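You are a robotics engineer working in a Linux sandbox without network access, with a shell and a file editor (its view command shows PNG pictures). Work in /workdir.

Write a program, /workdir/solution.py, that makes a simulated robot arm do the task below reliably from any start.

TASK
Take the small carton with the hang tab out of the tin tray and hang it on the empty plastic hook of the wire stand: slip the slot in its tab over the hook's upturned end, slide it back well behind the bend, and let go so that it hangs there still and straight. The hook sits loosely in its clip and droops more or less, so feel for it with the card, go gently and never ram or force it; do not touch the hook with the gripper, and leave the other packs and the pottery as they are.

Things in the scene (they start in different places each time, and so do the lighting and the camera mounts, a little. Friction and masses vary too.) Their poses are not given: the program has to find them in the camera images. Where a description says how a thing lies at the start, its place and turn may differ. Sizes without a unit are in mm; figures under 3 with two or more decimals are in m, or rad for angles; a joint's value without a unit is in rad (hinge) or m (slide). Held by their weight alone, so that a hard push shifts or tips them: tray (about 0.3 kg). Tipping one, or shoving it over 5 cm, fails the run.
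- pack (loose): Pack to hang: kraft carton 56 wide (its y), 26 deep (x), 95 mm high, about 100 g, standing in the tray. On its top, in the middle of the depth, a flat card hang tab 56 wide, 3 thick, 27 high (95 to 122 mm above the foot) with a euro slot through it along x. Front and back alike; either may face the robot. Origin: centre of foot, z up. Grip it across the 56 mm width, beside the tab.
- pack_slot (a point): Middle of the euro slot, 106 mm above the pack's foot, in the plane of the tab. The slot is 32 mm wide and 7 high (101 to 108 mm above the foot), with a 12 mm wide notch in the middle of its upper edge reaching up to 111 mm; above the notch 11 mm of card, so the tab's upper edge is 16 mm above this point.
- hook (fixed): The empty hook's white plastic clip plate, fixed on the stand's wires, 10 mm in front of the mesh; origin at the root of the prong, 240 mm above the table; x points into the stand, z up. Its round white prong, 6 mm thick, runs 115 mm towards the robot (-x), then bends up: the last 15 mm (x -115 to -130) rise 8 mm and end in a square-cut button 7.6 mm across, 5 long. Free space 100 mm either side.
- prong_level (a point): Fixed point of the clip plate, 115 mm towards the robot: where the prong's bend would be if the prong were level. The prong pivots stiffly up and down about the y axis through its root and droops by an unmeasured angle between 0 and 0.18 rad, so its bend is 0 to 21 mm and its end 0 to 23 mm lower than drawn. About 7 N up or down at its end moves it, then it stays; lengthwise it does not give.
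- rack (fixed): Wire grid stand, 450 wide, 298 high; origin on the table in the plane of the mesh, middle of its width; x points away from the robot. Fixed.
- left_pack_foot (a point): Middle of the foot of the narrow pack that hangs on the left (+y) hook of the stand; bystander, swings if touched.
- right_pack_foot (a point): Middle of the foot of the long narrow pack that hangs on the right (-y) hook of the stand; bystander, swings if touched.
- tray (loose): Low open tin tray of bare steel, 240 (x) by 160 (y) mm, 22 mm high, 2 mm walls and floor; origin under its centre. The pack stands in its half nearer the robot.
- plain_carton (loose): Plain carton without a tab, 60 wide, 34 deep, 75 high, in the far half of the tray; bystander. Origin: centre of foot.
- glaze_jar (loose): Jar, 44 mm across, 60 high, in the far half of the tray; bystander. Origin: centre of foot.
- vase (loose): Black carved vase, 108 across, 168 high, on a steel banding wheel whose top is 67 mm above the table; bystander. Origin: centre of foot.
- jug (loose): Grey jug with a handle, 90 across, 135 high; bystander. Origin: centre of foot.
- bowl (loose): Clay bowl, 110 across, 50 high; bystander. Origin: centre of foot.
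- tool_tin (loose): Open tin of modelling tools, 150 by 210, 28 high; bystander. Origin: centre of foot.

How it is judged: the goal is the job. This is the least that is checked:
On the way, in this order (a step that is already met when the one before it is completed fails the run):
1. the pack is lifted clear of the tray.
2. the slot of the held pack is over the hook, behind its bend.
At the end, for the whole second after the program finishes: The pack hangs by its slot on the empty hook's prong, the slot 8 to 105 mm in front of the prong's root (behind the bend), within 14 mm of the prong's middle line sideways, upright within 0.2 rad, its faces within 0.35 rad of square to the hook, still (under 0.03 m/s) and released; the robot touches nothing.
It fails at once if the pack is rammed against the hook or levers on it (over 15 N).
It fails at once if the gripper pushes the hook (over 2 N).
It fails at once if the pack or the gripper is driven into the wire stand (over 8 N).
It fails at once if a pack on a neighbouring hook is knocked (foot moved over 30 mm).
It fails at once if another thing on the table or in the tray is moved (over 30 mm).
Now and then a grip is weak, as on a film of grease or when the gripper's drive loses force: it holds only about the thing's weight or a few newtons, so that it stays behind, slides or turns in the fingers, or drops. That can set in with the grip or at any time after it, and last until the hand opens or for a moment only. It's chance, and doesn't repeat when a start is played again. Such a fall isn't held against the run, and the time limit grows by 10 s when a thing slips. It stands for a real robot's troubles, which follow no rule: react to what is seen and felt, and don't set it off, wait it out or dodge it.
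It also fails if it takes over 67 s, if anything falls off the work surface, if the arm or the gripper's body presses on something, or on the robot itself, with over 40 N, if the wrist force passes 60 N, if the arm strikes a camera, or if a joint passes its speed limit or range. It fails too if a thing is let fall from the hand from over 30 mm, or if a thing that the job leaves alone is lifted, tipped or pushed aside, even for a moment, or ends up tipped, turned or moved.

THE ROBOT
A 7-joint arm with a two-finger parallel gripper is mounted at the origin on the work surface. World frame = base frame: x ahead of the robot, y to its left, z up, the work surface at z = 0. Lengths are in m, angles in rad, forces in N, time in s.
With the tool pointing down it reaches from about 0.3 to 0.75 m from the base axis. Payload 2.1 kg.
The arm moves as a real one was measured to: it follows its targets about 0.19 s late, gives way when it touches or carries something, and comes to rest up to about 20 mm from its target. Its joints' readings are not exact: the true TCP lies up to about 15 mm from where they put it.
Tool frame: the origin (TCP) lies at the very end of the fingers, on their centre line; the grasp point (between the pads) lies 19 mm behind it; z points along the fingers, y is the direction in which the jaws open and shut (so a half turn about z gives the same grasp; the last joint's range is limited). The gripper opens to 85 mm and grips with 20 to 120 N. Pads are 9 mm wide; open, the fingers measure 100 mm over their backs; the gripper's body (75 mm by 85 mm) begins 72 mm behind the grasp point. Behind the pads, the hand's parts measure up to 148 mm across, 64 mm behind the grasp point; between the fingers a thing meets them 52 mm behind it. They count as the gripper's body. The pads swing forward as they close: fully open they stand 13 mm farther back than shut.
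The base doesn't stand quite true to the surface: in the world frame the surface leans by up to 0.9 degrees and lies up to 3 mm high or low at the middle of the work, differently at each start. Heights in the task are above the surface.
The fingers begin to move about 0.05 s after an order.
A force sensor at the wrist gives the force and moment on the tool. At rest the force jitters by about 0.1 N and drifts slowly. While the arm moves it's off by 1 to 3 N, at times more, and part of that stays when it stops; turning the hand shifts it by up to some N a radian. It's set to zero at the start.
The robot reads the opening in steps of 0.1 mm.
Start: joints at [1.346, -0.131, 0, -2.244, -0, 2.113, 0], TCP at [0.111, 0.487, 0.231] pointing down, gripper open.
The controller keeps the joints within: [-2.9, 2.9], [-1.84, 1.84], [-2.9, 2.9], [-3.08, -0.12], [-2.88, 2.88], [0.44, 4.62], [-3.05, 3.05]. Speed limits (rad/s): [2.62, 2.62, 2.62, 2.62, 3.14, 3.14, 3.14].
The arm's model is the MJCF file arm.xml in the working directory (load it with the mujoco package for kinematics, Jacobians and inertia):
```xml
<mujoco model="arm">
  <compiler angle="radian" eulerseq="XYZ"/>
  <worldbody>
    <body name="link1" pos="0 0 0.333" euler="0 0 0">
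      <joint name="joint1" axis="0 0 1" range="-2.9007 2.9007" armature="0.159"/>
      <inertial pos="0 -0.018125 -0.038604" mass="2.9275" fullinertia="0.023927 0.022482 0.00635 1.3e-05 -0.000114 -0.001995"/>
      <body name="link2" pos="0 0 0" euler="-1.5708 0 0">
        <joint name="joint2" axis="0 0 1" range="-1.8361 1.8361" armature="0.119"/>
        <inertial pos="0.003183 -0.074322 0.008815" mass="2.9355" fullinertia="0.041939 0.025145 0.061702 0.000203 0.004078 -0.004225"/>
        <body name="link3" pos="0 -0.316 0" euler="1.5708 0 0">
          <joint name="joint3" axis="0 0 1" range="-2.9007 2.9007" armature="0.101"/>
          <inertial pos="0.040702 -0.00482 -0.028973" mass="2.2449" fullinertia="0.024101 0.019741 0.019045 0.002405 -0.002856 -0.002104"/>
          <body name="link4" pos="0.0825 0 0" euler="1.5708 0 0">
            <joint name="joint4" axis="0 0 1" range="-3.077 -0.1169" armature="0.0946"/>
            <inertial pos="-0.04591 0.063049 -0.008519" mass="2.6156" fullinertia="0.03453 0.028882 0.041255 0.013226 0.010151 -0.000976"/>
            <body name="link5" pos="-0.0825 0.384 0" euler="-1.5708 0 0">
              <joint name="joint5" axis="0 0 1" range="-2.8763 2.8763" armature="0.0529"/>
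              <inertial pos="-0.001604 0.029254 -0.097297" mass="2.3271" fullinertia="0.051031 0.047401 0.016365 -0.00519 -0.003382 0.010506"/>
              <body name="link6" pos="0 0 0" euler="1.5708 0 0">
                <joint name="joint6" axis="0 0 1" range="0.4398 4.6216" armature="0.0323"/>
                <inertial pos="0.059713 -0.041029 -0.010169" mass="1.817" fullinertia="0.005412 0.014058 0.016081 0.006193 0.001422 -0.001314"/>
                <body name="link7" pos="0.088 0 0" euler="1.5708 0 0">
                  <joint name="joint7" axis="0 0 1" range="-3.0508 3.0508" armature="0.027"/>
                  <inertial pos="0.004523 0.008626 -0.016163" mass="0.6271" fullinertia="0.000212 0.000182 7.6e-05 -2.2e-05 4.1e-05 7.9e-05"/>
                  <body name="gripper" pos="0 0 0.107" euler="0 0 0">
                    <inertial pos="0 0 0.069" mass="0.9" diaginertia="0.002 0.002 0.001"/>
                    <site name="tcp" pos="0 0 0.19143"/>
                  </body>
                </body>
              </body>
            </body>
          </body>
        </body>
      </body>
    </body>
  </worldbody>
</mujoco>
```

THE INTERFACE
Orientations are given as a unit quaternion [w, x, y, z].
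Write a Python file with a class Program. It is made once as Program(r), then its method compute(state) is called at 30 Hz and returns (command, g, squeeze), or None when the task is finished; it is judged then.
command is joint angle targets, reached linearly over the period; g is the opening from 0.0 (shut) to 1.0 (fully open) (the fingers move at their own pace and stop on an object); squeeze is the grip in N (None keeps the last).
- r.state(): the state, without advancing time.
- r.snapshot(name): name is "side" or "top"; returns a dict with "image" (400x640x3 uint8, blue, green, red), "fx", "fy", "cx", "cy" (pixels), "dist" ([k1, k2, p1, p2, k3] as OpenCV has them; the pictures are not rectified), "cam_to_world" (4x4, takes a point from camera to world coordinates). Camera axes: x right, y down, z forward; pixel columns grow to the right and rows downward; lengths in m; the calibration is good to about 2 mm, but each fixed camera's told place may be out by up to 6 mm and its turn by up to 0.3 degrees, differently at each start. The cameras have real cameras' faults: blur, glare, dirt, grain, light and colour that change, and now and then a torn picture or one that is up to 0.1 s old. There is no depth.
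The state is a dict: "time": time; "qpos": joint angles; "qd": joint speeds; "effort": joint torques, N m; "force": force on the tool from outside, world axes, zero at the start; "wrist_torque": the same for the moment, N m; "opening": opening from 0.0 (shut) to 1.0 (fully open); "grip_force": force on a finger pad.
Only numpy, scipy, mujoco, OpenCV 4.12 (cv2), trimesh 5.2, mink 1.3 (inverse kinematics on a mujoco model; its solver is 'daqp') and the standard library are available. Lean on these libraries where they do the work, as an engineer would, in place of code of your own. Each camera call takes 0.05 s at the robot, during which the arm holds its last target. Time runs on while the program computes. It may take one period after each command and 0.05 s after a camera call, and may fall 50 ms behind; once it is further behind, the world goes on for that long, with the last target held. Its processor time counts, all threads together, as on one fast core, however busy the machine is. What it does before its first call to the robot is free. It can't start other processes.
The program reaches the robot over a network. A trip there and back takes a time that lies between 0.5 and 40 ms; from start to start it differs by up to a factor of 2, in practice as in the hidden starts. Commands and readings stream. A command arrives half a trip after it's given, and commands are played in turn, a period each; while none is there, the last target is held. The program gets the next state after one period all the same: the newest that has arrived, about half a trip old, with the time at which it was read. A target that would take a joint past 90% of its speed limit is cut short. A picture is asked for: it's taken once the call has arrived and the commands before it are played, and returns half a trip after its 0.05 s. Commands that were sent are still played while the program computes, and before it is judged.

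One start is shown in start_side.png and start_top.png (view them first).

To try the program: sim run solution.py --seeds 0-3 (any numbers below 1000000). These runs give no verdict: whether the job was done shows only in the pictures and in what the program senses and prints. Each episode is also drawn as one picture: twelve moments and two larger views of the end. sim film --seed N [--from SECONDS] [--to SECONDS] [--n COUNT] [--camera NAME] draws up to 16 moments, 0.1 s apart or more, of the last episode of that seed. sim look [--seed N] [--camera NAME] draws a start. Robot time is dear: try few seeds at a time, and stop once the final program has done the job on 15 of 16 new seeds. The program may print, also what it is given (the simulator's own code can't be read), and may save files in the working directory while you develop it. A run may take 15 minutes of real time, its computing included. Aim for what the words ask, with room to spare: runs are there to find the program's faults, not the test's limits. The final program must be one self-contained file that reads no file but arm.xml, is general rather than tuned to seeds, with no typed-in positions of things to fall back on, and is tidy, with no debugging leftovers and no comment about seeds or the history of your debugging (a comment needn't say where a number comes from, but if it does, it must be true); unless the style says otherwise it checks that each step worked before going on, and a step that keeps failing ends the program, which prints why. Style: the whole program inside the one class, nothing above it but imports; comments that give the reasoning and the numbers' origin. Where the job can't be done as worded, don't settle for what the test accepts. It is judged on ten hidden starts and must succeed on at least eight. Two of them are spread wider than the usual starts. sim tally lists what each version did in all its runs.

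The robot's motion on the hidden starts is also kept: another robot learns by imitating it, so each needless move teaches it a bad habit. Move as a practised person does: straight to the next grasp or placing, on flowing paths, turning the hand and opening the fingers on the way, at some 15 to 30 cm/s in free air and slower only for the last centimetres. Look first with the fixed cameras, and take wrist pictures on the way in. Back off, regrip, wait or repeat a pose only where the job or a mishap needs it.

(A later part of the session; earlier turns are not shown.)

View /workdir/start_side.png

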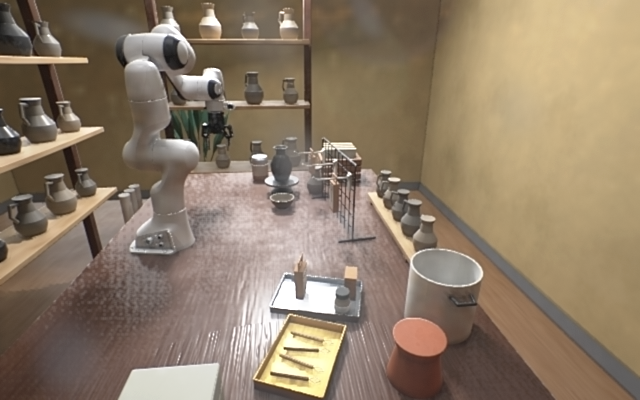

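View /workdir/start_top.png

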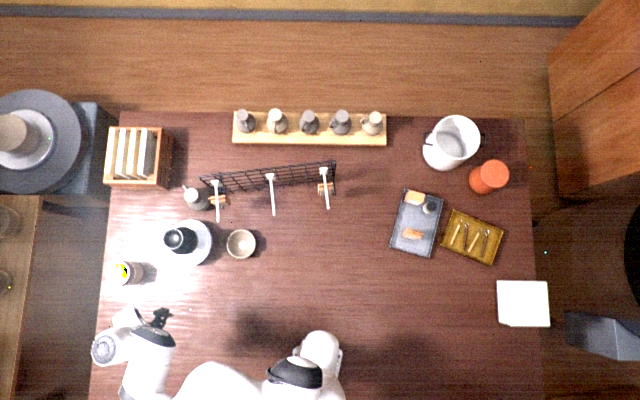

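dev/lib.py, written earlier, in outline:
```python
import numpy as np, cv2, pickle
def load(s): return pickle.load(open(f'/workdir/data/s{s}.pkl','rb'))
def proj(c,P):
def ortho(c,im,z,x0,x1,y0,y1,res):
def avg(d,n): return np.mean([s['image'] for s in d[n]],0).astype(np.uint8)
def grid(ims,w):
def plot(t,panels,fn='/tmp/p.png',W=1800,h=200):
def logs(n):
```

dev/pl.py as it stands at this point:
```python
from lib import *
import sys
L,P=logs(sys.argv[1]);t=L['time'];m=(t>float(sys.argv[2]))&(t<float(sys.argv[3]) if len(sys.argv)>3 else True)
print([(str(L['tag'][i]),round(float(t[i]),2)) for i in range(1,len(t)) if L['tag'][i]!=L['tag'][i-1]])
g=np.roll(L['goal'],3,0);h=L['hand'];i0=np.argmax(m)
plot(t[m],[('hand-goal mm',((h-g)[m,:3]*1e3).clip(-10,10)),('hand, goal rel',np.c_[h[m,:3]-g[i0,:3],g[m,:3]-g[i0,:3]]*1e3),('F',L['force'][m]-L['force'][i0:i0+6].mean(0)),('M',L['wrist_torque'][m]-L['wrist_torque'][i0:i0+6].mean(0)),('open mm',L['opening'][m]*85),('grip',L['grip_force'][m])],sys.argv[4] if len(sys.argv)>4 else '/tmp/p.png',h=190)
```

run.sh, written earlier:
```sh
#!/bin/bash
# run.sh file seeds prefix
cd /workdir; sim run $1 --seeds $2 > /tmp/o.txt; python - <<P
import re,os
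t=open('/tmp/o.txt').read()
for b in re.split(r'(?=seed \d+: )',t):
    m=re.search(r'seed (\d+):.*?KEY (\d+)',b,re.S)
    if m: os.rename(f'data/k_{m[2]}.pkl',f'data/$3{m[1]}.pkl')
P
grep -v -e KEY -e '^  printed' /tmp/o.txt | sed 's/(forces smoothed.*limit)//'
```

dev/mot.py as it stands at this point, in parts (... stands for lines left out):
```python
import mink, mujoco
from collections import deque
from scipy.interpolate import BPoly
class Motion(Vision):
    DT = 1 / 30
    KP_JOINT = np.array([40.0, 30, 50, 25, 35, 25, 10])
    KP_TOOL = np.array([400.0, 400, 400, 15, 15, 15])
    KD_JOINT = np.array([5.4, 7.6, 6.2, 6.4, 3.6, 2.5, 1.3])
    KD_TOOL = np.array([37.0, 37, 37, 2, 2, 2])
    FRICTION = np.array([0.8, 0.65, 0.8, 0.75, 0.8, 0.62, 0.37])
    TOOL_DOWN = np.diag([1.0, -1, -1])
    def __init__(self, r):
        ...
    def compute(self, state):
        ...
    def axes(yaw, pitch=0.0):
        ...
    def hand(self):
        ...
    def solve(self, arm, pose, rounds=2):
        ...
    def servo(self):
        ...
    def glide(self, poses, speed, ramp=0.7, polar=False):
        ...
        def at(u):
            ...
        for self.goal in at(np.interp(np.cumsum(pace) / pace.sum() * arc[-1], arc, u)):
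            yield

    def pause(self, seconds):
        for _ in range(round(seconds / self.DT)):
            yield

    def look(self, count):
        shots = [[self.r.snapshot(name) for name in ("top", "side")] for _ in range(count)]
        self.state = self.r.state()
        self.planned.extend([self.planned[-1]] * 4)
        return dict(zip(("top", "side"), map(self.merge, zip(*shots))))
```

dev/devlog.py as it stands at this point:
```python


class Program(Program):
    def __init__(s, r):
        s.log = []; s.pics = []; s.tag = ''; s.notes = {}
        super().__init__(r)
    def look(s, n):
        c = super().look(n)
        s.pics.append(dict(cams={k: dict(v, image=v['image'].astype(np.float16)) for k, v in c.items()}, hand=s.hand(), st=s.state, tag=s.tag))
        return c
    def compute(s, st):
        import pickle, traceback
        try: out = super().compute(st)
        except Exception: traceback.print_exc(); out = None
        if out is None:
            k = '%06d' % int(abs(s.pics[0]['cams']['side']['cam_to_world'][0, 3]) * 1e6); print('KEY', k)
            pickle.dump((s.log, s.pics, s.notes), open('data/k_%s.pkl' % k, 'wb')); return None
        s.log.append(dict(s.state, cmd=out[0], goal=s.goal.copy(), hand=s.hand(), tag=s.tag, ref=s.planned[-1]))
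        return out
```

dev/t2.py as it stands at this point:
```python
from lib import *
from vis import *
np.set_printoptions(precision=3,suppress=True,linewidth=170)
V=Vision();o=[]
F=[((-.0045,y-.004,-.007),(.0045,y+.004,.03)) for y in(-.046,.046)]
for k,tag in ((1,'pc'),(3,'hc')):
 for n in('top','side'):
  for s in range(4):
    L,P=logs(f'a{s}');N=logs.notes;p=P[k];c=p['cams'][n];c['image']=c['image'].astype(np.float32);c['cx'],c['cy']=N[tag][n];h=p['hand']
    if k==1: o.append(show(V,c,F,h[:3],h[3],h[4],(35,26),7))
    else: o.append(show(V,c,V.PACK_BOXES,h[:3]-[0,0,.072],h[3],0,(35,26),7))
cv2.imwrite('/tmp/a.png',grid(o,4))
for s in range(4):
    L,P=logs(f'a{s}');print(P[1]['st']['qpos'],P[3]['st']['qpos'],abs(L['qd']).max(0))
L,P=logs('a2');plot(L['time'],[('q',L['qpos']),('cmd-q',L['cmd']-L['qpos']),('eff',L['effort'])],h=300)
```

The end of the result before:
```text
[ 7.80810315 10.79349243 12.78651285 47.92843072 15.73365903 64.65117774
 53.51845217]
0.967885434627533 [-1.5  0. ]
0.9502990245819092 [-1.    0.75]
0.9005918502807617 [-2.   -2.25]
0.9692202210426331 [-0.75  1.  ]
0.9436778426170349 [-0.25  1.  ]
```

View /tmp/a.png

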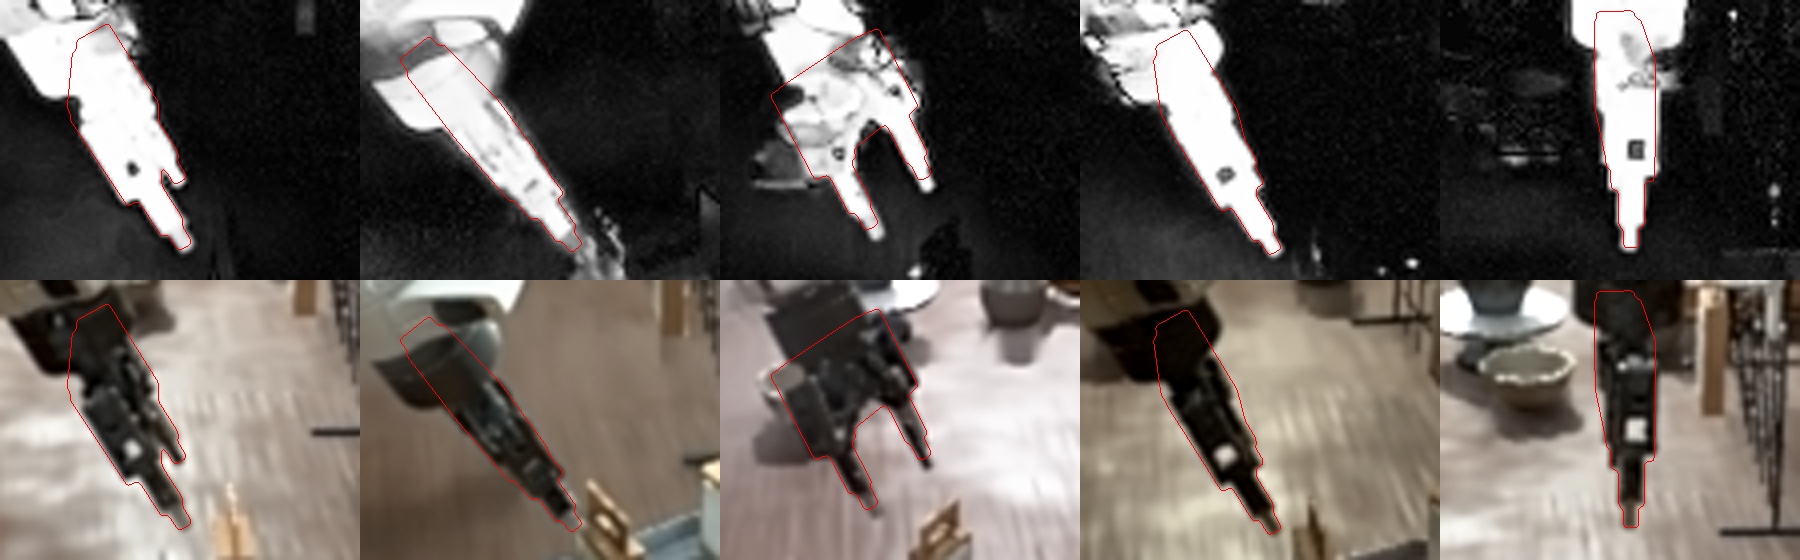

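```bash
cd /workdir/dev; cat >> vis.py <<'E'

    HAND_BOXES = [((-x, side * y0, z0), (x, side * y1, z1)) for side in (-1, 1) for x, y0, y1, z0, z1 in (
        (0.0045, 0.0425, 0.050, -0.006, 0.011), (0.0075, 0.0425, 0.053, 0.011, 0.047),
        (0.013, 0.040, 0.066, 0.047, 0.12), (0.016, 0.0, 0.045, 0.055, 0.12))]

    def change(self, cam, before):
        """What differs from an earlier picture, in tones, less the flicker of the light."""
        change = self.tones(cam["image"]) - self.tones(before["image"])
        return change - np.median(change[::8, ::8], axis=(0, 1))

    def find_fingers(self, side, before, hand):
        """Pixels by which the open fingers stand off from where the joints put them."""
        zoom, reach = 4, 12
        corner = self.project(side, hand[:3]).astype(int) - [45, 40]
        shape = np.zeros((70 * zoom, 90 * zoom), np.uint8)
        for box in np.array(self.HAND_BOXES):
            corners = self.place(box[list(np.ndindex(2, 2, 2)), range(3)], hand[:3], *hand[3:])[0]
            pixels = (self.project(side, corners) - corner + 0.5) * zoom - 0.5
            cv2.fillConvexPoly(shape, cv2.convexHull(np.int32(pixels * 16)), 255, cv2.LINE_AA, 4)
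        moved = np.tanh(np.linalg.norm(self.change(side, before), axis=2) / 0.5).astype(np.float32)
        moved = cv2.getRectSubPix(moved, (90, 70), tuple(corner + [44.5, 34.5]))
        moved = cv2.resize(moved, shape.shape[::-1], interpolation=cv2.INTER_CUBIC)
        shape = cv2.GaussianBlur(shape.astype(np.float32), (0, 0), 2)
        shape, moved = (v - cv2.GaussianBlur(v, (0, 0), 10) for v in (shape, moved))
        m = reach * zoom
        match = cv2.matchTemplate(moved[5 * zoom:], shape[5 * zoom + m:-m, m:-m], cv2.TM_CCOEFF_NORMED)
        _, quality, _, at = cv2.minMaxLoc(match)
        return (np.array(at) - m) / zoom, quality

    def likeliest_shift(self, cam, point, pixels, spread):
        """The smallest shift of a point, measured in spreads per axis, that moves its image by pixels."""
        slope = (self.project(cam, point + 0.01 * np.eye(3)) - self.project(cam, point)).T / 0.01
        return spread * (np.linalg.pinv(slope * spread) @ pixels)

    def find_held(self, side, before, slot, yaw, pitch, reach):
        """Where the held pack's slot is and how the pack leans, near the expected values."""
        layers = [self.tones(side["image"]), self.change(side, before).astype(np.float32)]
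        boxes = np.array(self.PACK_BOXES) - [0, 0, 0.106]
        pieces = self.outline(side, boxes, slot, yaw, pitch)
        plane = self.axes(yaw)[:, [0, 2]]
        fit, quality = self.search(lambda p: self.edge_score(side, layers, pieces, slot + p[:, :2] @ plane.T, yaw, p[:, 2]),
                                   [0, 0, pitch], reach, 30, 120)
        return slot + plane @ fit[:2], fit[2], quality
E
cat > job.py <<'E'
class Program(Motion):
    GRIP_HEIGHT = 0.082
    SLOT_HEIGHT = 0.106

    def job(self):
        self.scene = self.look(4)
        foot, yaw, self.tray_cams = self.find_pack(self.scene)
        self.root, self.hook_yaw, self.droop, self.hook_cams = self.find_hook(self.scene)
        self.frame = self.axes(self.hook_yaw)
        self.tip = self.place(self.prong([0.13]), self.root, self.hook_yaw, -self.droop)[0, 0]
        self.notes.update(foot=foot,yaw=yaw,root=self.root,hy=self.hook_yaw,droop=self.droop,pc={n:(c['cx'],c['cy']) for n,c in self.tray_cams.items()},hc={n:(c['cx'],c['cy']) for n,c in self.hook_cams.items()})
        print('hook',self.tip.round(3),'droop %.3f'%self.droop,'pack',foot.round(3),round(yaw,2))
        yield from self.pick(foot, yaw)
        yield from self.carry()
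        yield from self.thread()
        yield from self.release()

    def side_view(self, cams):
        return dict(cams["side"], image=self.look(3, ("side",))["side"]["image"])

    def pick(self, foot, yaw):
        grasp = np.r_[foot + [0, 0, self.GRIP_HEIGHT], yaw, 0]
        up = np.array([0, 0, 1.0, 0, 0])
        hover = grasp + 0.08 * up
        mid = (self.goal + hover) / 2
        mid[:3] = np.r_[0.36 * mid[:2] / np.linalg.norm(mid[:2]), 0.40]
        yield from self.glide([self.goal + 0.12 * up, mid, hover + 0.15 * up, hover], 0.3, polar=True)
        yield from self.pause(0.2)
        self.tag='hover'
        side = self.side_view(self.tray_cams)
        hand = self.hand()
        pixels, quality = self.find_fingers(side, self.scene["side"], hand)
        self.offset = self.likeliest_shift(side, hand[:3], pixels, np.array([6.5, 6.5, 4.5]))
        print('fingers',pixels,round(quality,2),(self.offset*1e3).round(1))
        grasp[:3] -= self.offset
        rest = self.state["force"]
        for _ in self.glide([grasp + 0.06 * up, grasp + 0.05 * up, grasp], 0.07, 0.4):
            if self.state["force"][2] - rest[2] > 2.5:
                raise RuntimeError("finger landed")
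            yield
        self.tag='close';first=None
        for self.opening in np.r_[np.linspace(1, 0.6, 14), np.zeros(6)]:
            if first is None and self.state['grip_force']>0: first=self.state['opening']*85
            yield
        print('closed %.1f %.1f first %s'%(self.state['opening']*85,self.state['grip_force'],first))
        hand = self.hand()
        self.slot_in_hand = self.axes(*hand[3:]).T @ (foot - self.offset + [0, 0, self.SLOT_HEIGHT] - hand[:3]) * [1, 0, 1]
        self.lean = 0.0

    def holding(self, slot):
        """Hand pose that holds the pack upright and square, its slot at a point of the hook's frame."""
        return np.r_[self.tip - self.offset + self.frame @ slot - self.axes(self.hook_yaw, -self.lean) @ self.slot_in_hand,
                     self.hook_yaw, -self.lean]

    def slot(self, hand=None):
        hand = self.hand() if hand is None else hand
        return self.frame.T @ (hand[:3] + self.axes(*hand[3:]) @ self.slot_in_hand + self.offset - self.tip)

    def carry(self):
        self.tag='carry'
        x, y, _ = self.slot()
        yield from self.glide([self.goal + [0, 0, 0.11, 0, 0], self.holding([min(x, -0.09), y, -0.02]),
                               self.holding([-0.09, -0.05, -0.01]), self.holding([-0.032, 0, -0.01])], 0.27)
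        yield from self.pause(0.2)
        self.tag='stand'
        side = self.side_view(self.hook_cams)
        expected = self.tip + self.frame @ self.slot()
        seen, pitch, quality = self.find_held(side, self.scene["side"], expected, self.hook_yaw, 0, [0.018, 0.018, 0.15])
        print('held',((seen-expected)*1e3).round(1),round(pitch,3),round(quality,2),self.state['grip_force'])
        self.offset = self.offset + seen - expected
        self.notes.update(seen=seen,pitch=pitch,expected=expected,slot=self.slot_in_hand)

    def wrench(self):
        return np.r_[self.frame.T @ self.state["force"], self.frame.T @ self.state["wrist_torque"]]

    def feel(self):
        force, moment = np.split(self.wrench() - self.rest, 2)
        arm = self.axes(0, self.hand()[4]) @ (self.slot_in_hand - [0, 0, 0.2794])
        force = (np.cross(moment, arm) + arm * (arm @ force)) / (arm @ arm)
        return force, moment, arm

    def nudge(self, velocity):
        self.goal = self.goal + np.r_[self.frame @ velocity * self.DT, 0, 0]

    def thread(self):
        self.tag='app'
        aim = np.array([-0.0033, 0, -0.0100])
        free = []
        speed = 0
        while True:
            free.append(self.wrench())
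            self.rest = np.mean(free[-24:-4] or free, axis=0)
            force, _, _ = self.feel()
            gap = aim - self.slot(self.goal)
            if force[0] < -0.6 and len(free) > 8:
                break
            if gap[0] < -0.012:
                raise RuntimeError("no touch")
            speed = min(speed + 0.004, np.clip(0.012 + 2 * (gap[0] - 0.008), 0.012, 0.04))
            self.nudge(np.r_[speed, 4 * gap[1:]])
            yield
        touch = self.slot()
        self.tag='press'
        total = weight = 0
        for tick in range(200):
            force, moment, arm = self.feel()
            now, goal = self.slot(), self.slot(self.goal)
            total += moment[1] * (moment[1] * now[1] - moment @ arm)
            weight += moment[1] ** 2
            side = total / weight - goal[1]
            sure = weight > 1.5
            if tick==12: print('touch',((touch-aim)*1e3).round(1),'y %.1f'%(1e3*(total/weight-touch[1])))
            if now[0] - touch[0] > 0.005 or force[2] - 0.5 * force[0] < -0.9:
                break
            rise = 0.008 if sure and abs(side) < 0.003 else 0
            self.nudge([0.003 * (force[0] + 2.2), np.clip(3 * side, -0.012, 0.012) * sure, rise])
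            yield
        else:
            raise RuntimeError("no slot")
        catch = now
        print('catch',((catch-touch)*1e3).round(1),'y %.1f'%(1e3*(total/weight-now[1])),force.round(1),'t %.1f'%(tick/30))
        self.tag='ride'
        self.goal = self.holding(now)
        peak=0
        for tick in range(240):
            force, _, _ = self.feel()
            peak=np.maximum(peak,abs(force))
            gone = self.slot(self.goal)[0] - catch[0]
            if gone > 0.062:
                break
            slope = np.tan(self.droop - 0.49) if gone < 0.0145 else np.tan(self.droop)
            pace = np.clip(0.015 + 1.5 * (gone - 0.012), 0.015, 0.045) if gone < 0.04 else max(0.012, 0.045 - 1.6 * (gone - 0.04))
            speed = pace * np.clip(1 + force[0] / 3, -0.3, 1)
            self.nudge([speed, 0.003 * force[1], slope * speed + 0.004 * force[2]])
            yield
        else:
            raise RuntimeError("jam")
        print('ridden',((self.slot()-catch)*1e3).round(1),peak.round(1),'t %.1f'%(tick/30))

    def release(self):
        self.tag='lower'
        start = self.slot()[2]
        while self.feel()[0][2] < 0.9:
            if self.slot()[2] < start - 0.008:
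                raise RuntimeError("no support")
            self.nudge([0, 0, -0.008])
            yield
        print('lowered %.1f'%(1e3*(self.slot()[2]-start)), (self.slot()*1e3).round(1))
        self.notes.update(hung=self.tip + self.frame @ self.slot())
        self.goal = self.holding(self.slot())
        self.tag='open'
        for self.opening in np.linspace(0.62, 1, 10):
            yield
        yield from self.pause(0.1)
        yield from self.glide([self.goal + [0, 0, 0.06, 0, 0], self.goal + np.r_[self.frame @ [-0.05, 0, 0.10], 0, 0]], 0.15, 0.5)
        yield from self.pause(0.2)
        self.side_view(self.hook_cams)
E
python - <<'E'
s=open('mot.py').read()
s=s.replace('def look(self, count):','def look(self, count, names=("top", "side")):').replace('for name in ("top", "side")] for','for name in names] for').replace('dict(zip(("top", "side"), map','dict(zip(names, map')
open('mot.py','w').write(s)
s=open('devlog.py').read().replace('def look(s, n):','def look(s, *n):').replace('look(n)','look(*n)');open('devlog.py','w').write(s)
E
cat vis.py mot.py job.py devlog.py > cur.py; ./run.sh dev/cur.py 0-3 b
```

```text
seed 0: ran (22.37 s, 0.83 s of it while the program computed)
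  peaks : {'wrist_N': 5.34, 'joint_speed': 0.33}
    hook [0.534 0.184 0.24 ] droop 0.058 pack [ 0.494 -0.329  0.002] -0.04
    fingers [ 0.25 -0.25] 0.81 [0.7 0.5 0.5]
    closed 53.5 83.8 first 54.61896955503512
    held [ 9.  -0.6  1.1] 0.066 0.67 83.86060393080697
    touch [5. 0. 0.] y -5.7
    catch [ 4.7 -8.3 15. ] y 0.7 [-0.3  0.2 -1.1] t 2.6
    ridden [61.1  0.4 -6.1] [0.9 0.4 1.8] t 2.7
    lowered -1.1 [68.5 -8.2 -2.1]
seed 1: ran (21.57 s, 0.72 s of it while the program computed)
  peaks : {'wrist_N': 6.08, 'joint_speed': 0.31}
    hook [0.552 0.141 0.246] droop 0.019 pack [ 0.514 -0.353  0.002] 0.32
    fingers [-3.   -3.75] 0.59 [-6.6  9.5  7. ]
    closed 53.7 83.6 first 76.85234192037471
    held [-6.3  0.6 -1.6] 0.044 0.61 83.66682328586843
    touch [2.3 0.  0. ] y -2.4
    catch [ 5.1 -5.5  9.7] y 1.0 [-0. -0. -0.] t 1.5
    ridden [61.1  0.5 -8.9] [1.1 0.7 1.4] t 2.7
    lowered -2.2 [ 66.3  -5.3 -11.4]
seed 2: ran (18.47 s, 0.84 s of it while the program computed)
  peaks : {'wrist_N': 5.71, 'joint_speed': 0.22}
    hook [0.561 0.122 0.242] droop 0.046 pack [ 0.452 -0.195  0.002] -0.52
    fingers [ 0.5  -2.25] 0.72 [2.  5.2 5.1]
    closed 53.5 84.4 first 59.28899297423888
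    held [-6.7  0.3 -2.2] -0.044 0.58 24.50745228677988
    touch [-1.6 -0.  -0.1] y -2.1
    catch [ 5.   0.2 -0. ] y -2.4 [-0.6 -0.1  0. ] t 0.9
    ridden [61.4 -0.  -5.6] [0.7 0.2 0.7] t 2.8
    Stopped: no support
seed 3: ran (20.39 s, 0.83 s of it while the program computed)
  peaks : {'wrist_N': 5.96, 'joint_speed': 0.27}
    hook [0.558 0.04  0.229] droop 0.148 pack [ 0.503 -0.307  0.002] 0.02
    fingers [-1.5  -0.25] 0.8 [-4.1  1.1  0.4]
    closed 53.4 83.8 first 61.11639344262295
    held [-1.7 -0.1 -7.3] 0.015 0.6 83.84005806095502
    touch [ 1.3  0.  -0. ] y -0.8
    catch [4.4 0.  9.3] y 0.2 [-0.6 -0.  -2.1] t 1.6
    ridden [61.2  0.1  0.4] [1.1 0.1 2.8] t 2.7
    lowered -0.0 [64.7  0.2 -0.4]
seed 0 drawn, picture: /workdir/pics/film_27_0.png
seed 1 drawn, picture: /workdir/pics/film_27_1.png
seed 2 drawn, picture: /workdir/pics/film_27_2.png
seed 3 drawn, picture: /workdir/pics/film_27_3.png
4 run
```

View /workdir/pics/film_27_0.png

```bash
cd /workdir/dev; cat > t5.py <<'E'
from lib import *
import sys
exec(open('vis.py').read()+open('mot.py').read())
V=Motion.__new__(Motion);rows=[]
for n in sys.argv[1:]:
    L,P=logs(n);N=logs.notes;o=[]
    for p in P[1:]:
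        c=p['cams']['side'];c['image']=c['image'].astype(np.float32);h=p['hand'];b=P[0]['cams']['side'];b['image']=b['image'].astype(np.float32)
        if p['tag']=='hover':
            c['cx'],c['cy']=N['pc']['side'];px,q=V.find_fingers(c,b,h);c['cx']+=px[0];c['cy']+=px[1];o.append(show(V,c,V.HAND_BOXES,h[:3],h[3],h[4],(22,36),6))
        else:
            c['cx'],c['cy']=N['hc']['side'];B=np.array(V.PACK_BOXES)-[0,0,.106]
            a=(N['seen'],N['hy'],N['pitch']) if p['tag']=='stand' else (N['hung'],N['hy'],0)
            o+=[show(V,c,B,*a,(22,36),6),show(V,c,B,*a,(22,36),6,False)]
    rows.append(grid(o[:5],5))
cv2.imwrite('/tmp/a.png',np.vstack(rows))
E
python t5.py b0 b1 b2 b3; python pl.py b2 6
```

View /tmp/a.png

View /tmp/p.png

View /workdir/pics/film_27_2.png

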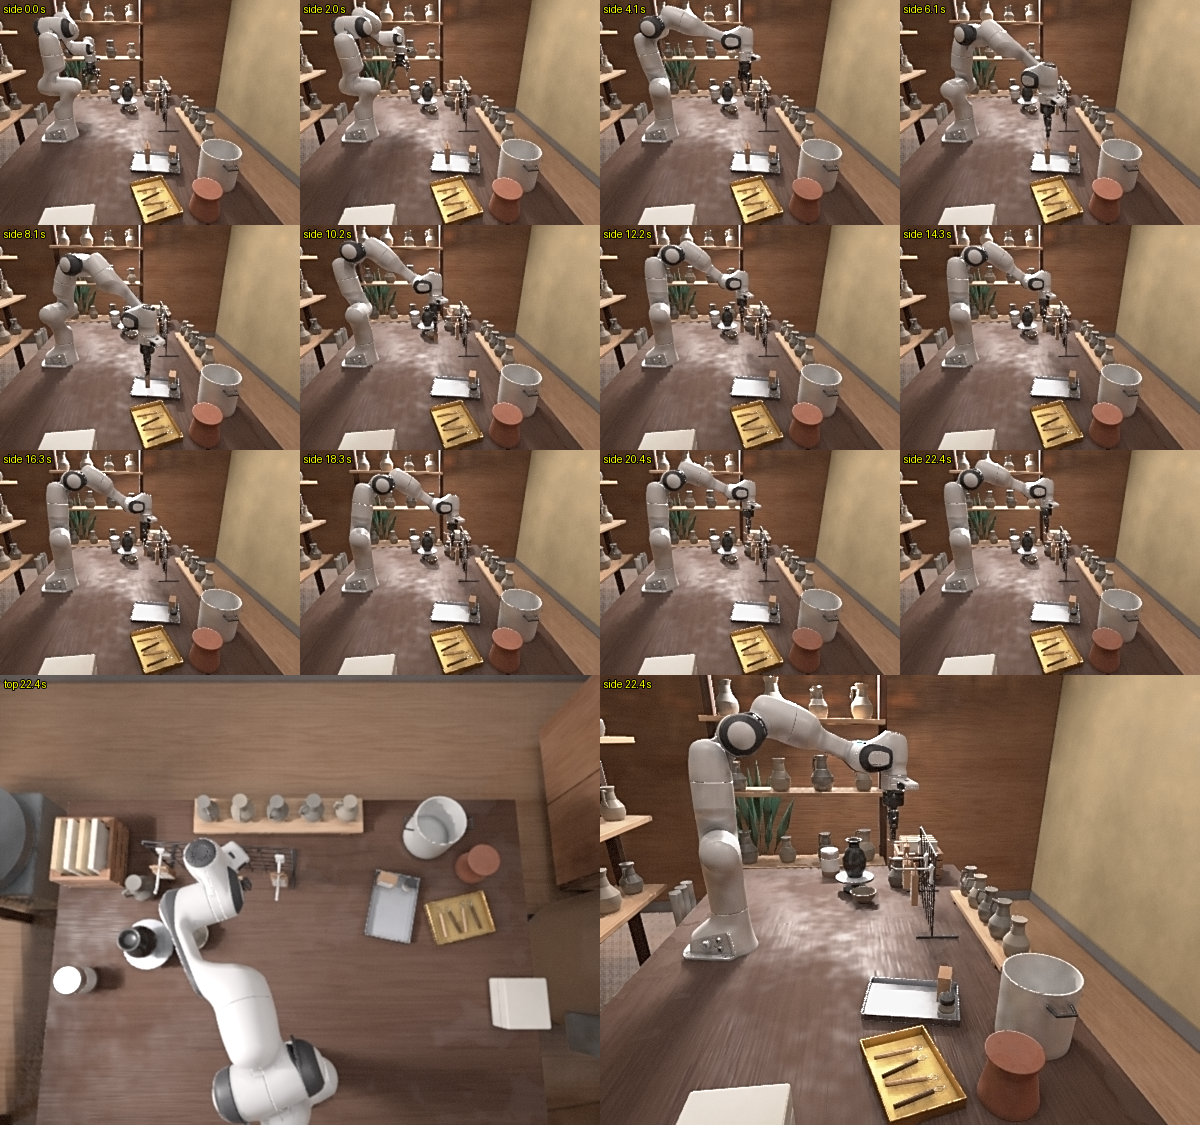

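```text
[('hover', 5.52), ('close', 7.12), ('carry', 7.78), ('app', 10.41), ('press', 12.32), ('ride', 13.22), ('lower', 16.05)]
Traceback (most recent call last):
  File "/workdir/dev/t5.py", line 10, in <module>
    c['cx'],c['cy']=N['pc']['side'];px,q=V.find_fingers(c,b,h);c['cx']+=px[0];c['cy']+=px[1];o.append(show(V,c,V.HAND_BOXES,h[:3],h[3],h[4],(22,36),6))
                                                                                                      ~~~~^^^^^^^^^^^^^^^^^^^^^^^^^^^^^^^^^^^^^^^^^^^^
  File "/workdir/dev/lib.py", line 32, in show
    pts=V.project(cam,V.place(V.outline(cam,boxes,o,yaw,pitch).reshape(-1,3),o,yaw,pitch)[0]);u,v=((pts.max(0)+pts.min(0))/2).astype(int)
                              ~~~~~~~~~^^^^^^^^^^^^^^^^^^^^^^^
  File "<string>", line 179, in outline
ValueError: negative dimensions are not allowed
```

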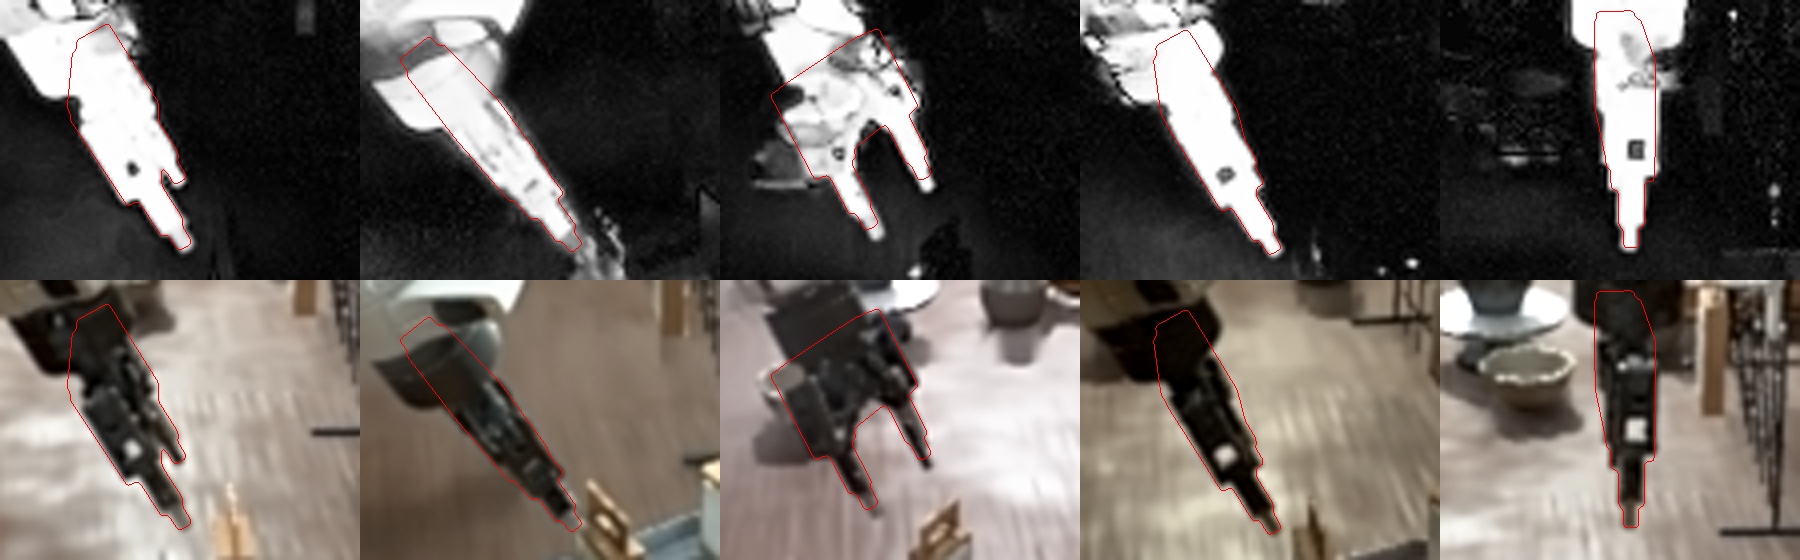

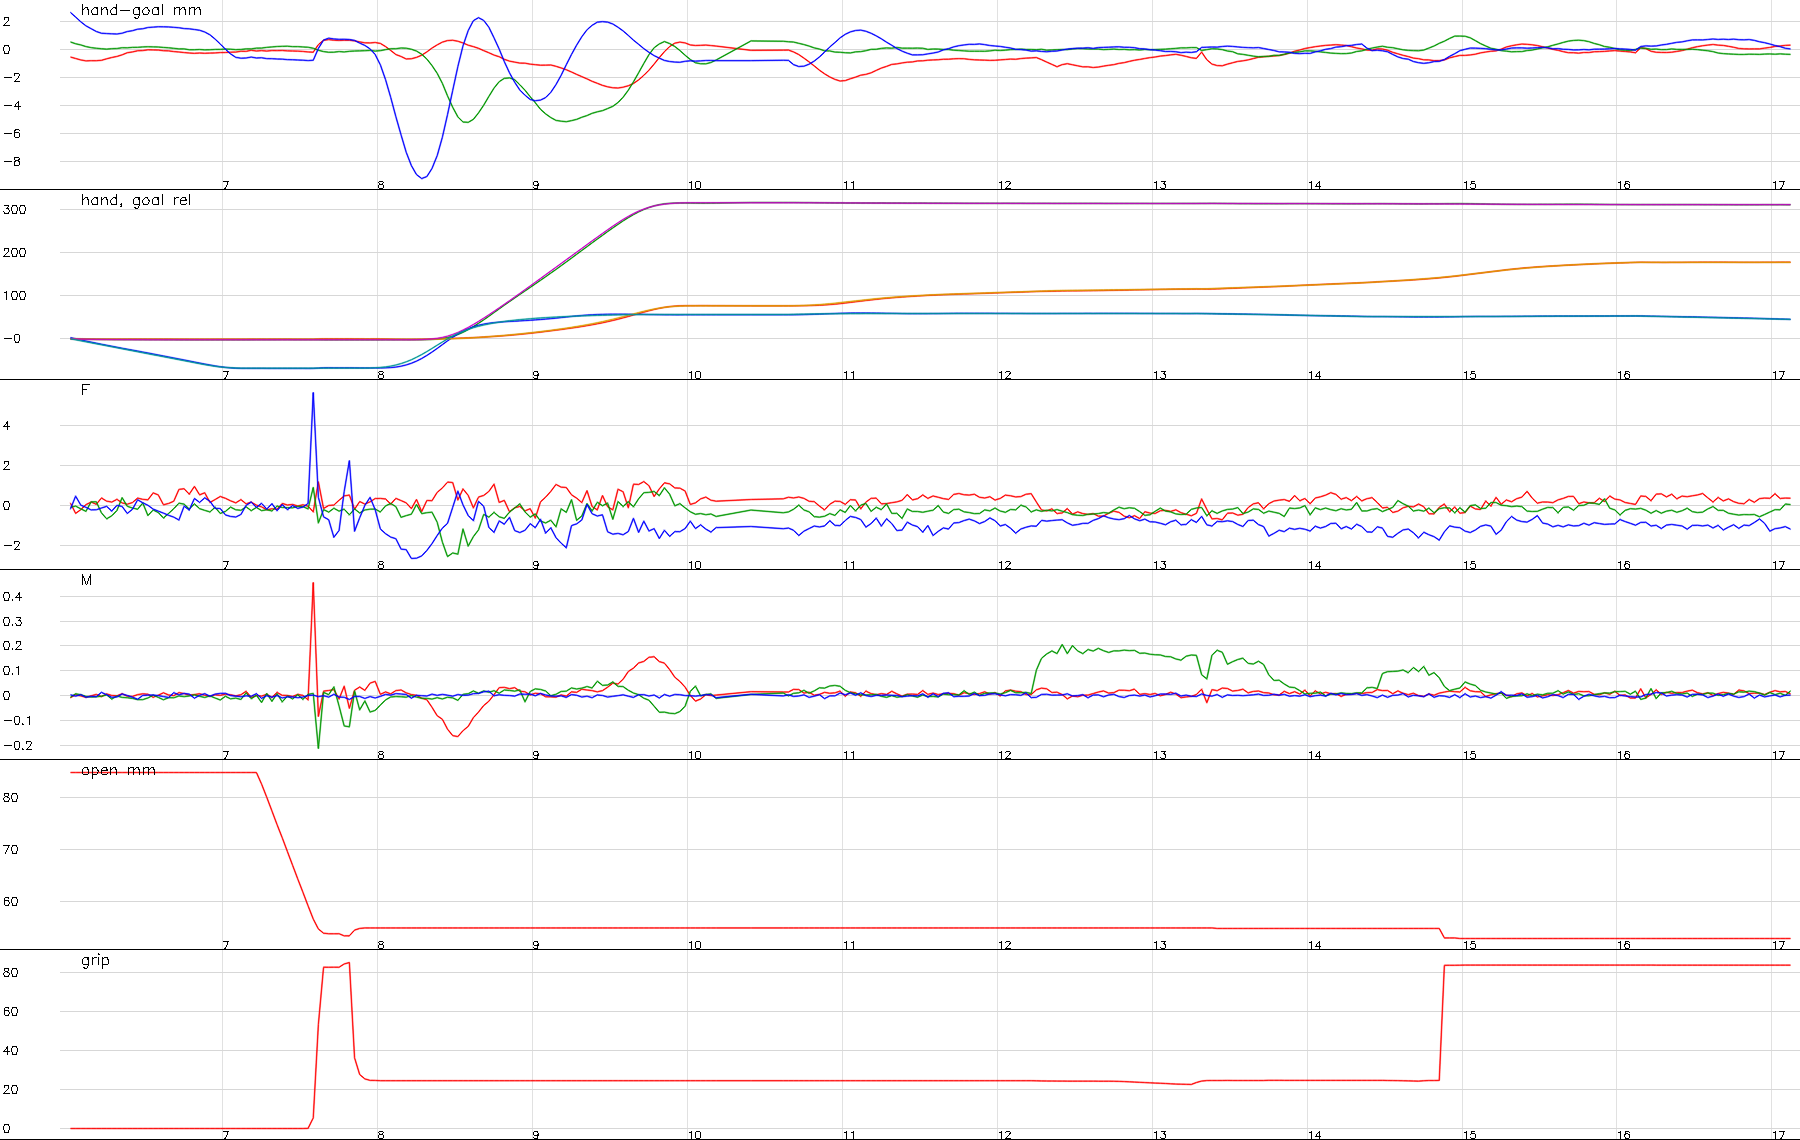

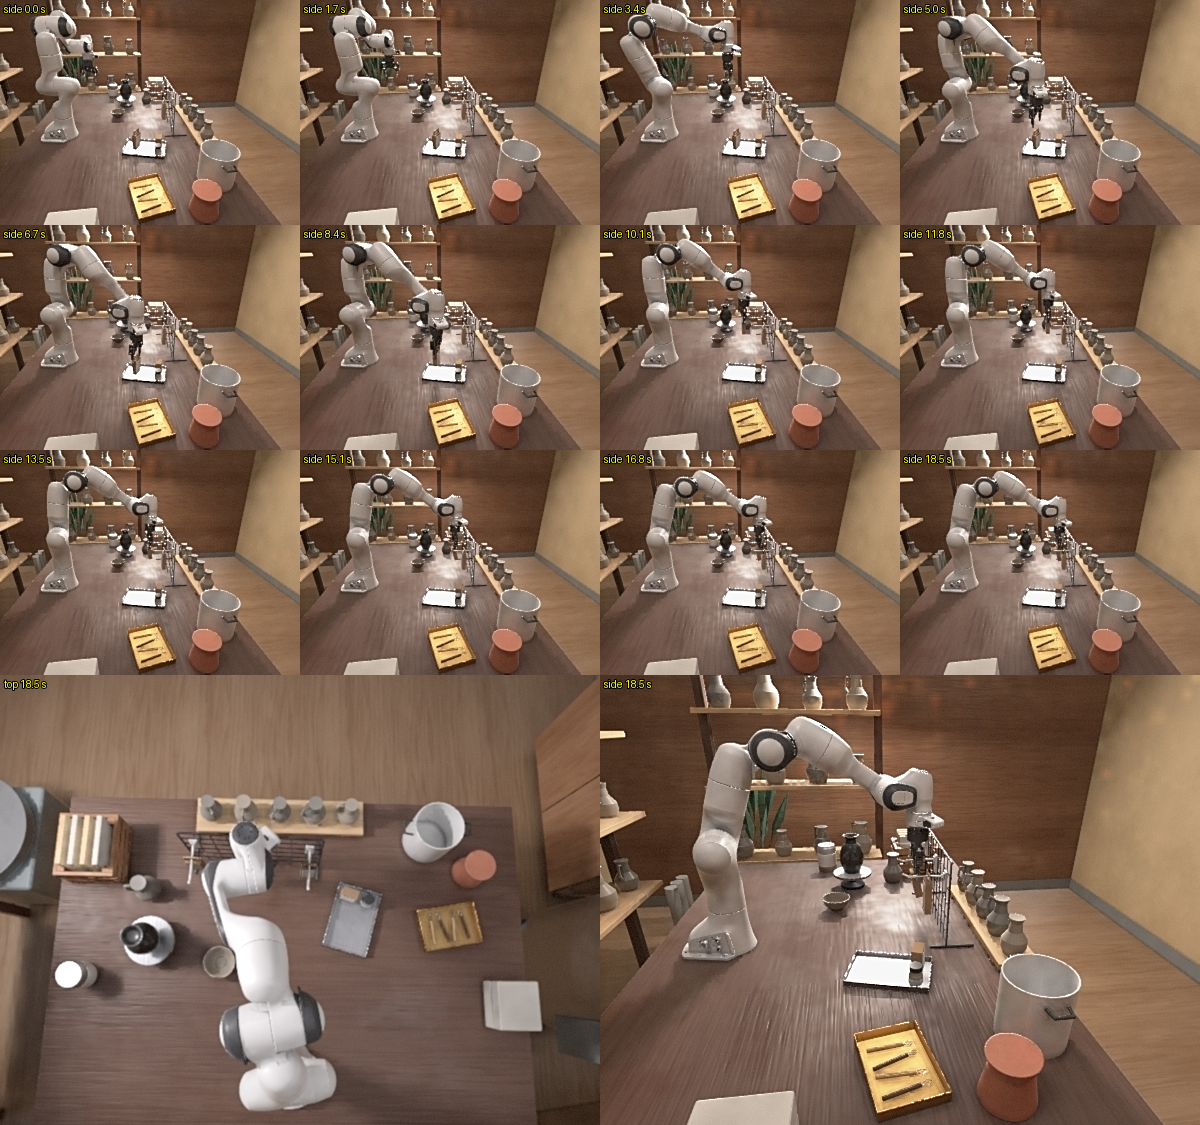

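```bash
cd /workdir/dev; sed -i 's/show(V,c,V.HAND_BOXES,/show(V,c,np.sort(V.HAND_BOXES,1)[[0,1,4,5]],/' t5.py; python t5.py b0 b1 b2 b3; python pl.py b0 10.5
```

View /tmp/a.png

View /tmp/p.png

```text
[('hover', 5.92), ('close', 7.51), ('carry', 8.18), ('app', 11.45), ('press', 13.43), ('ride', 16.03), ('lower', 18.77), ('open', 19.0)]
```

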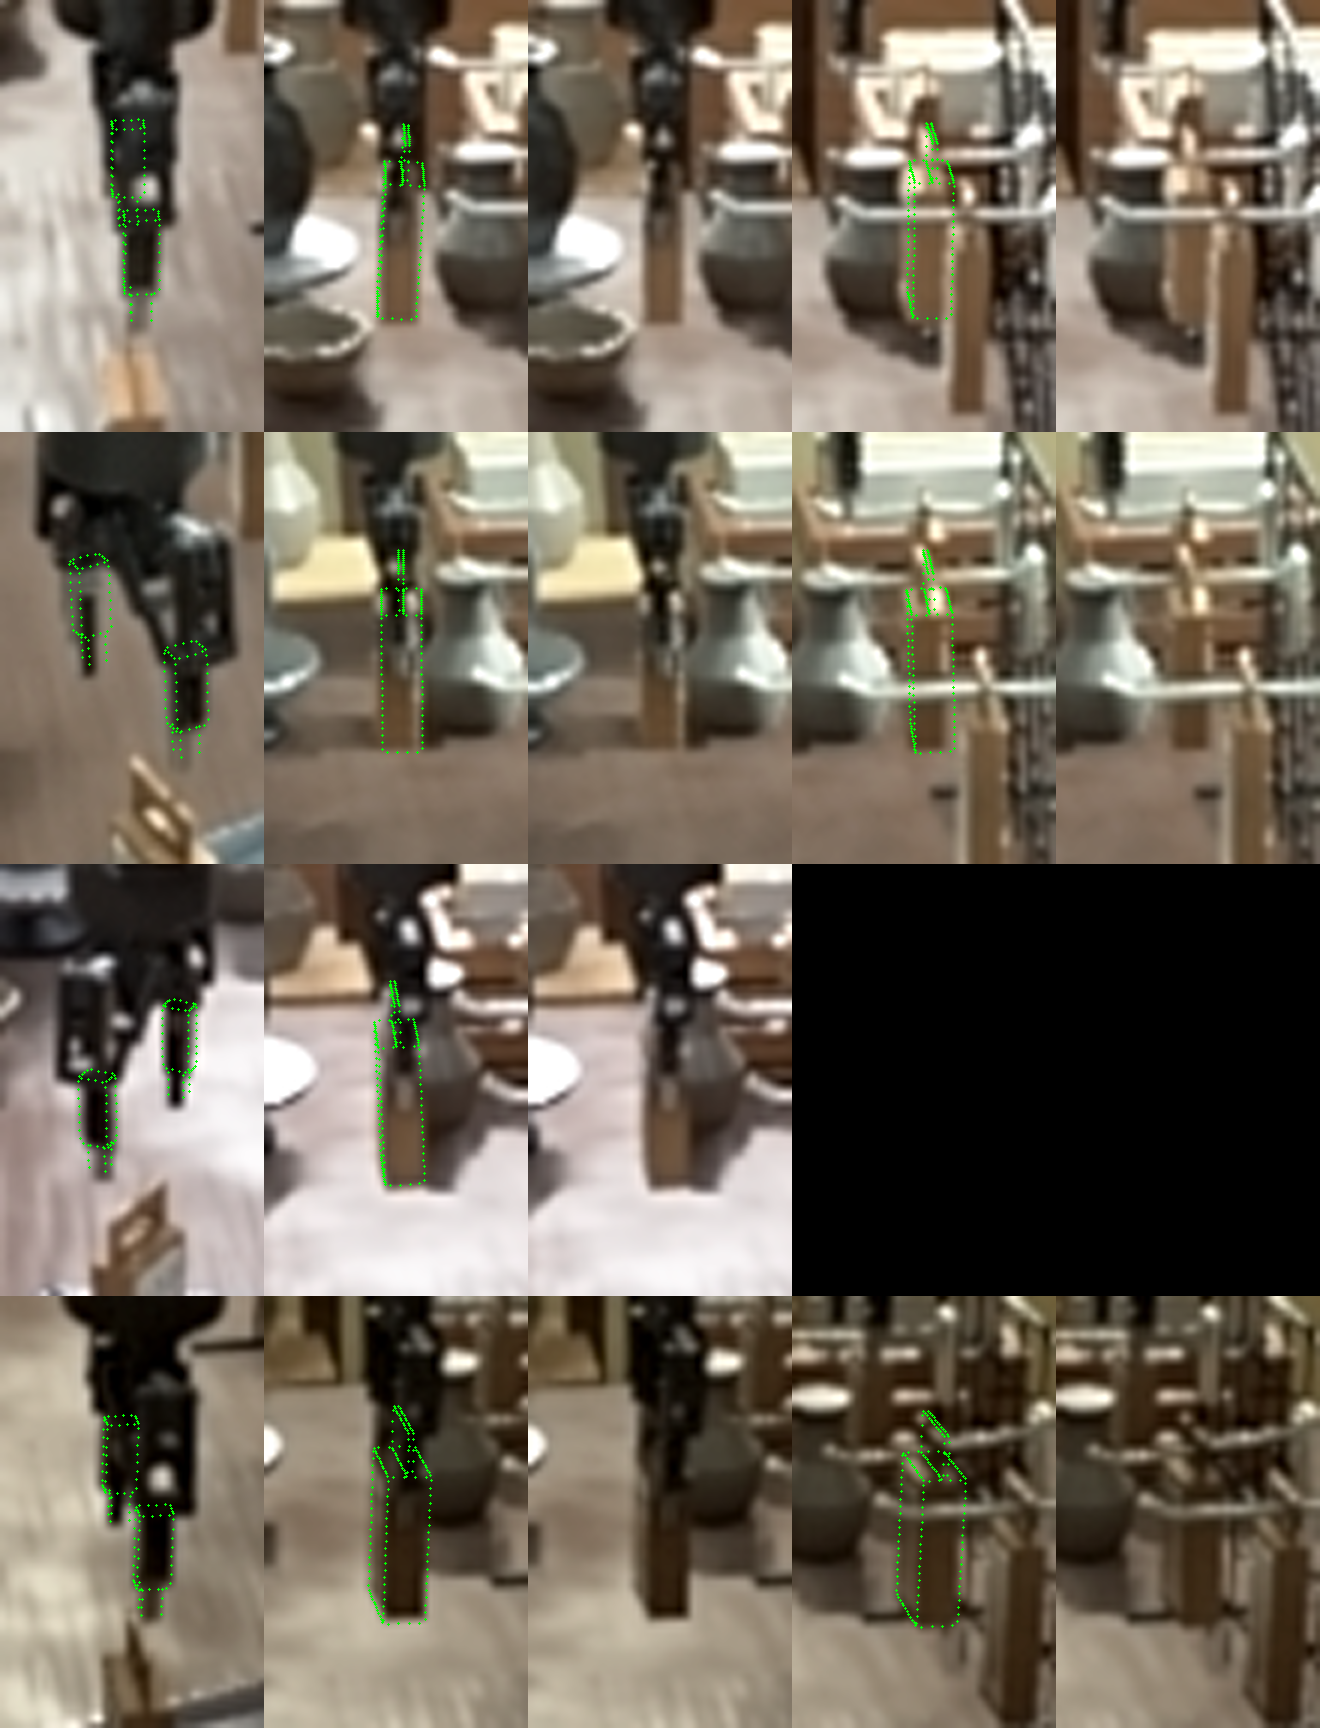

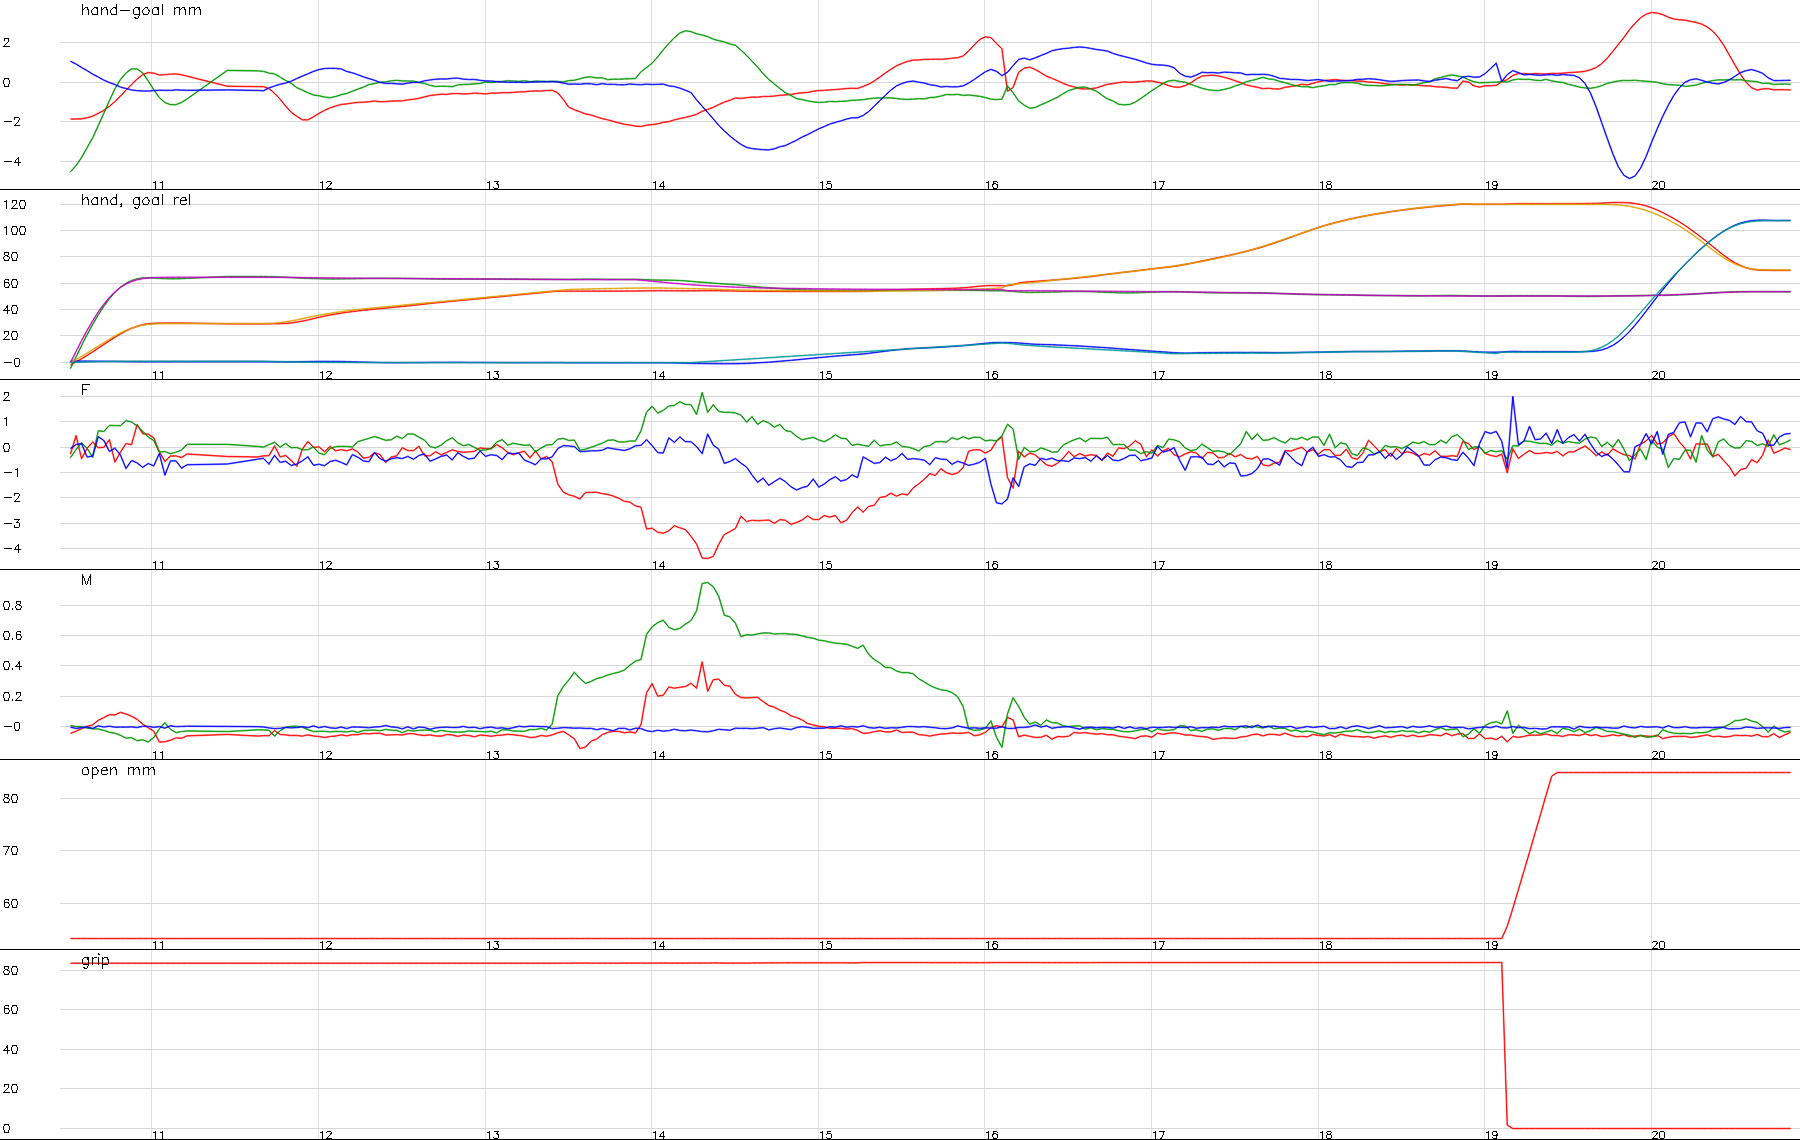

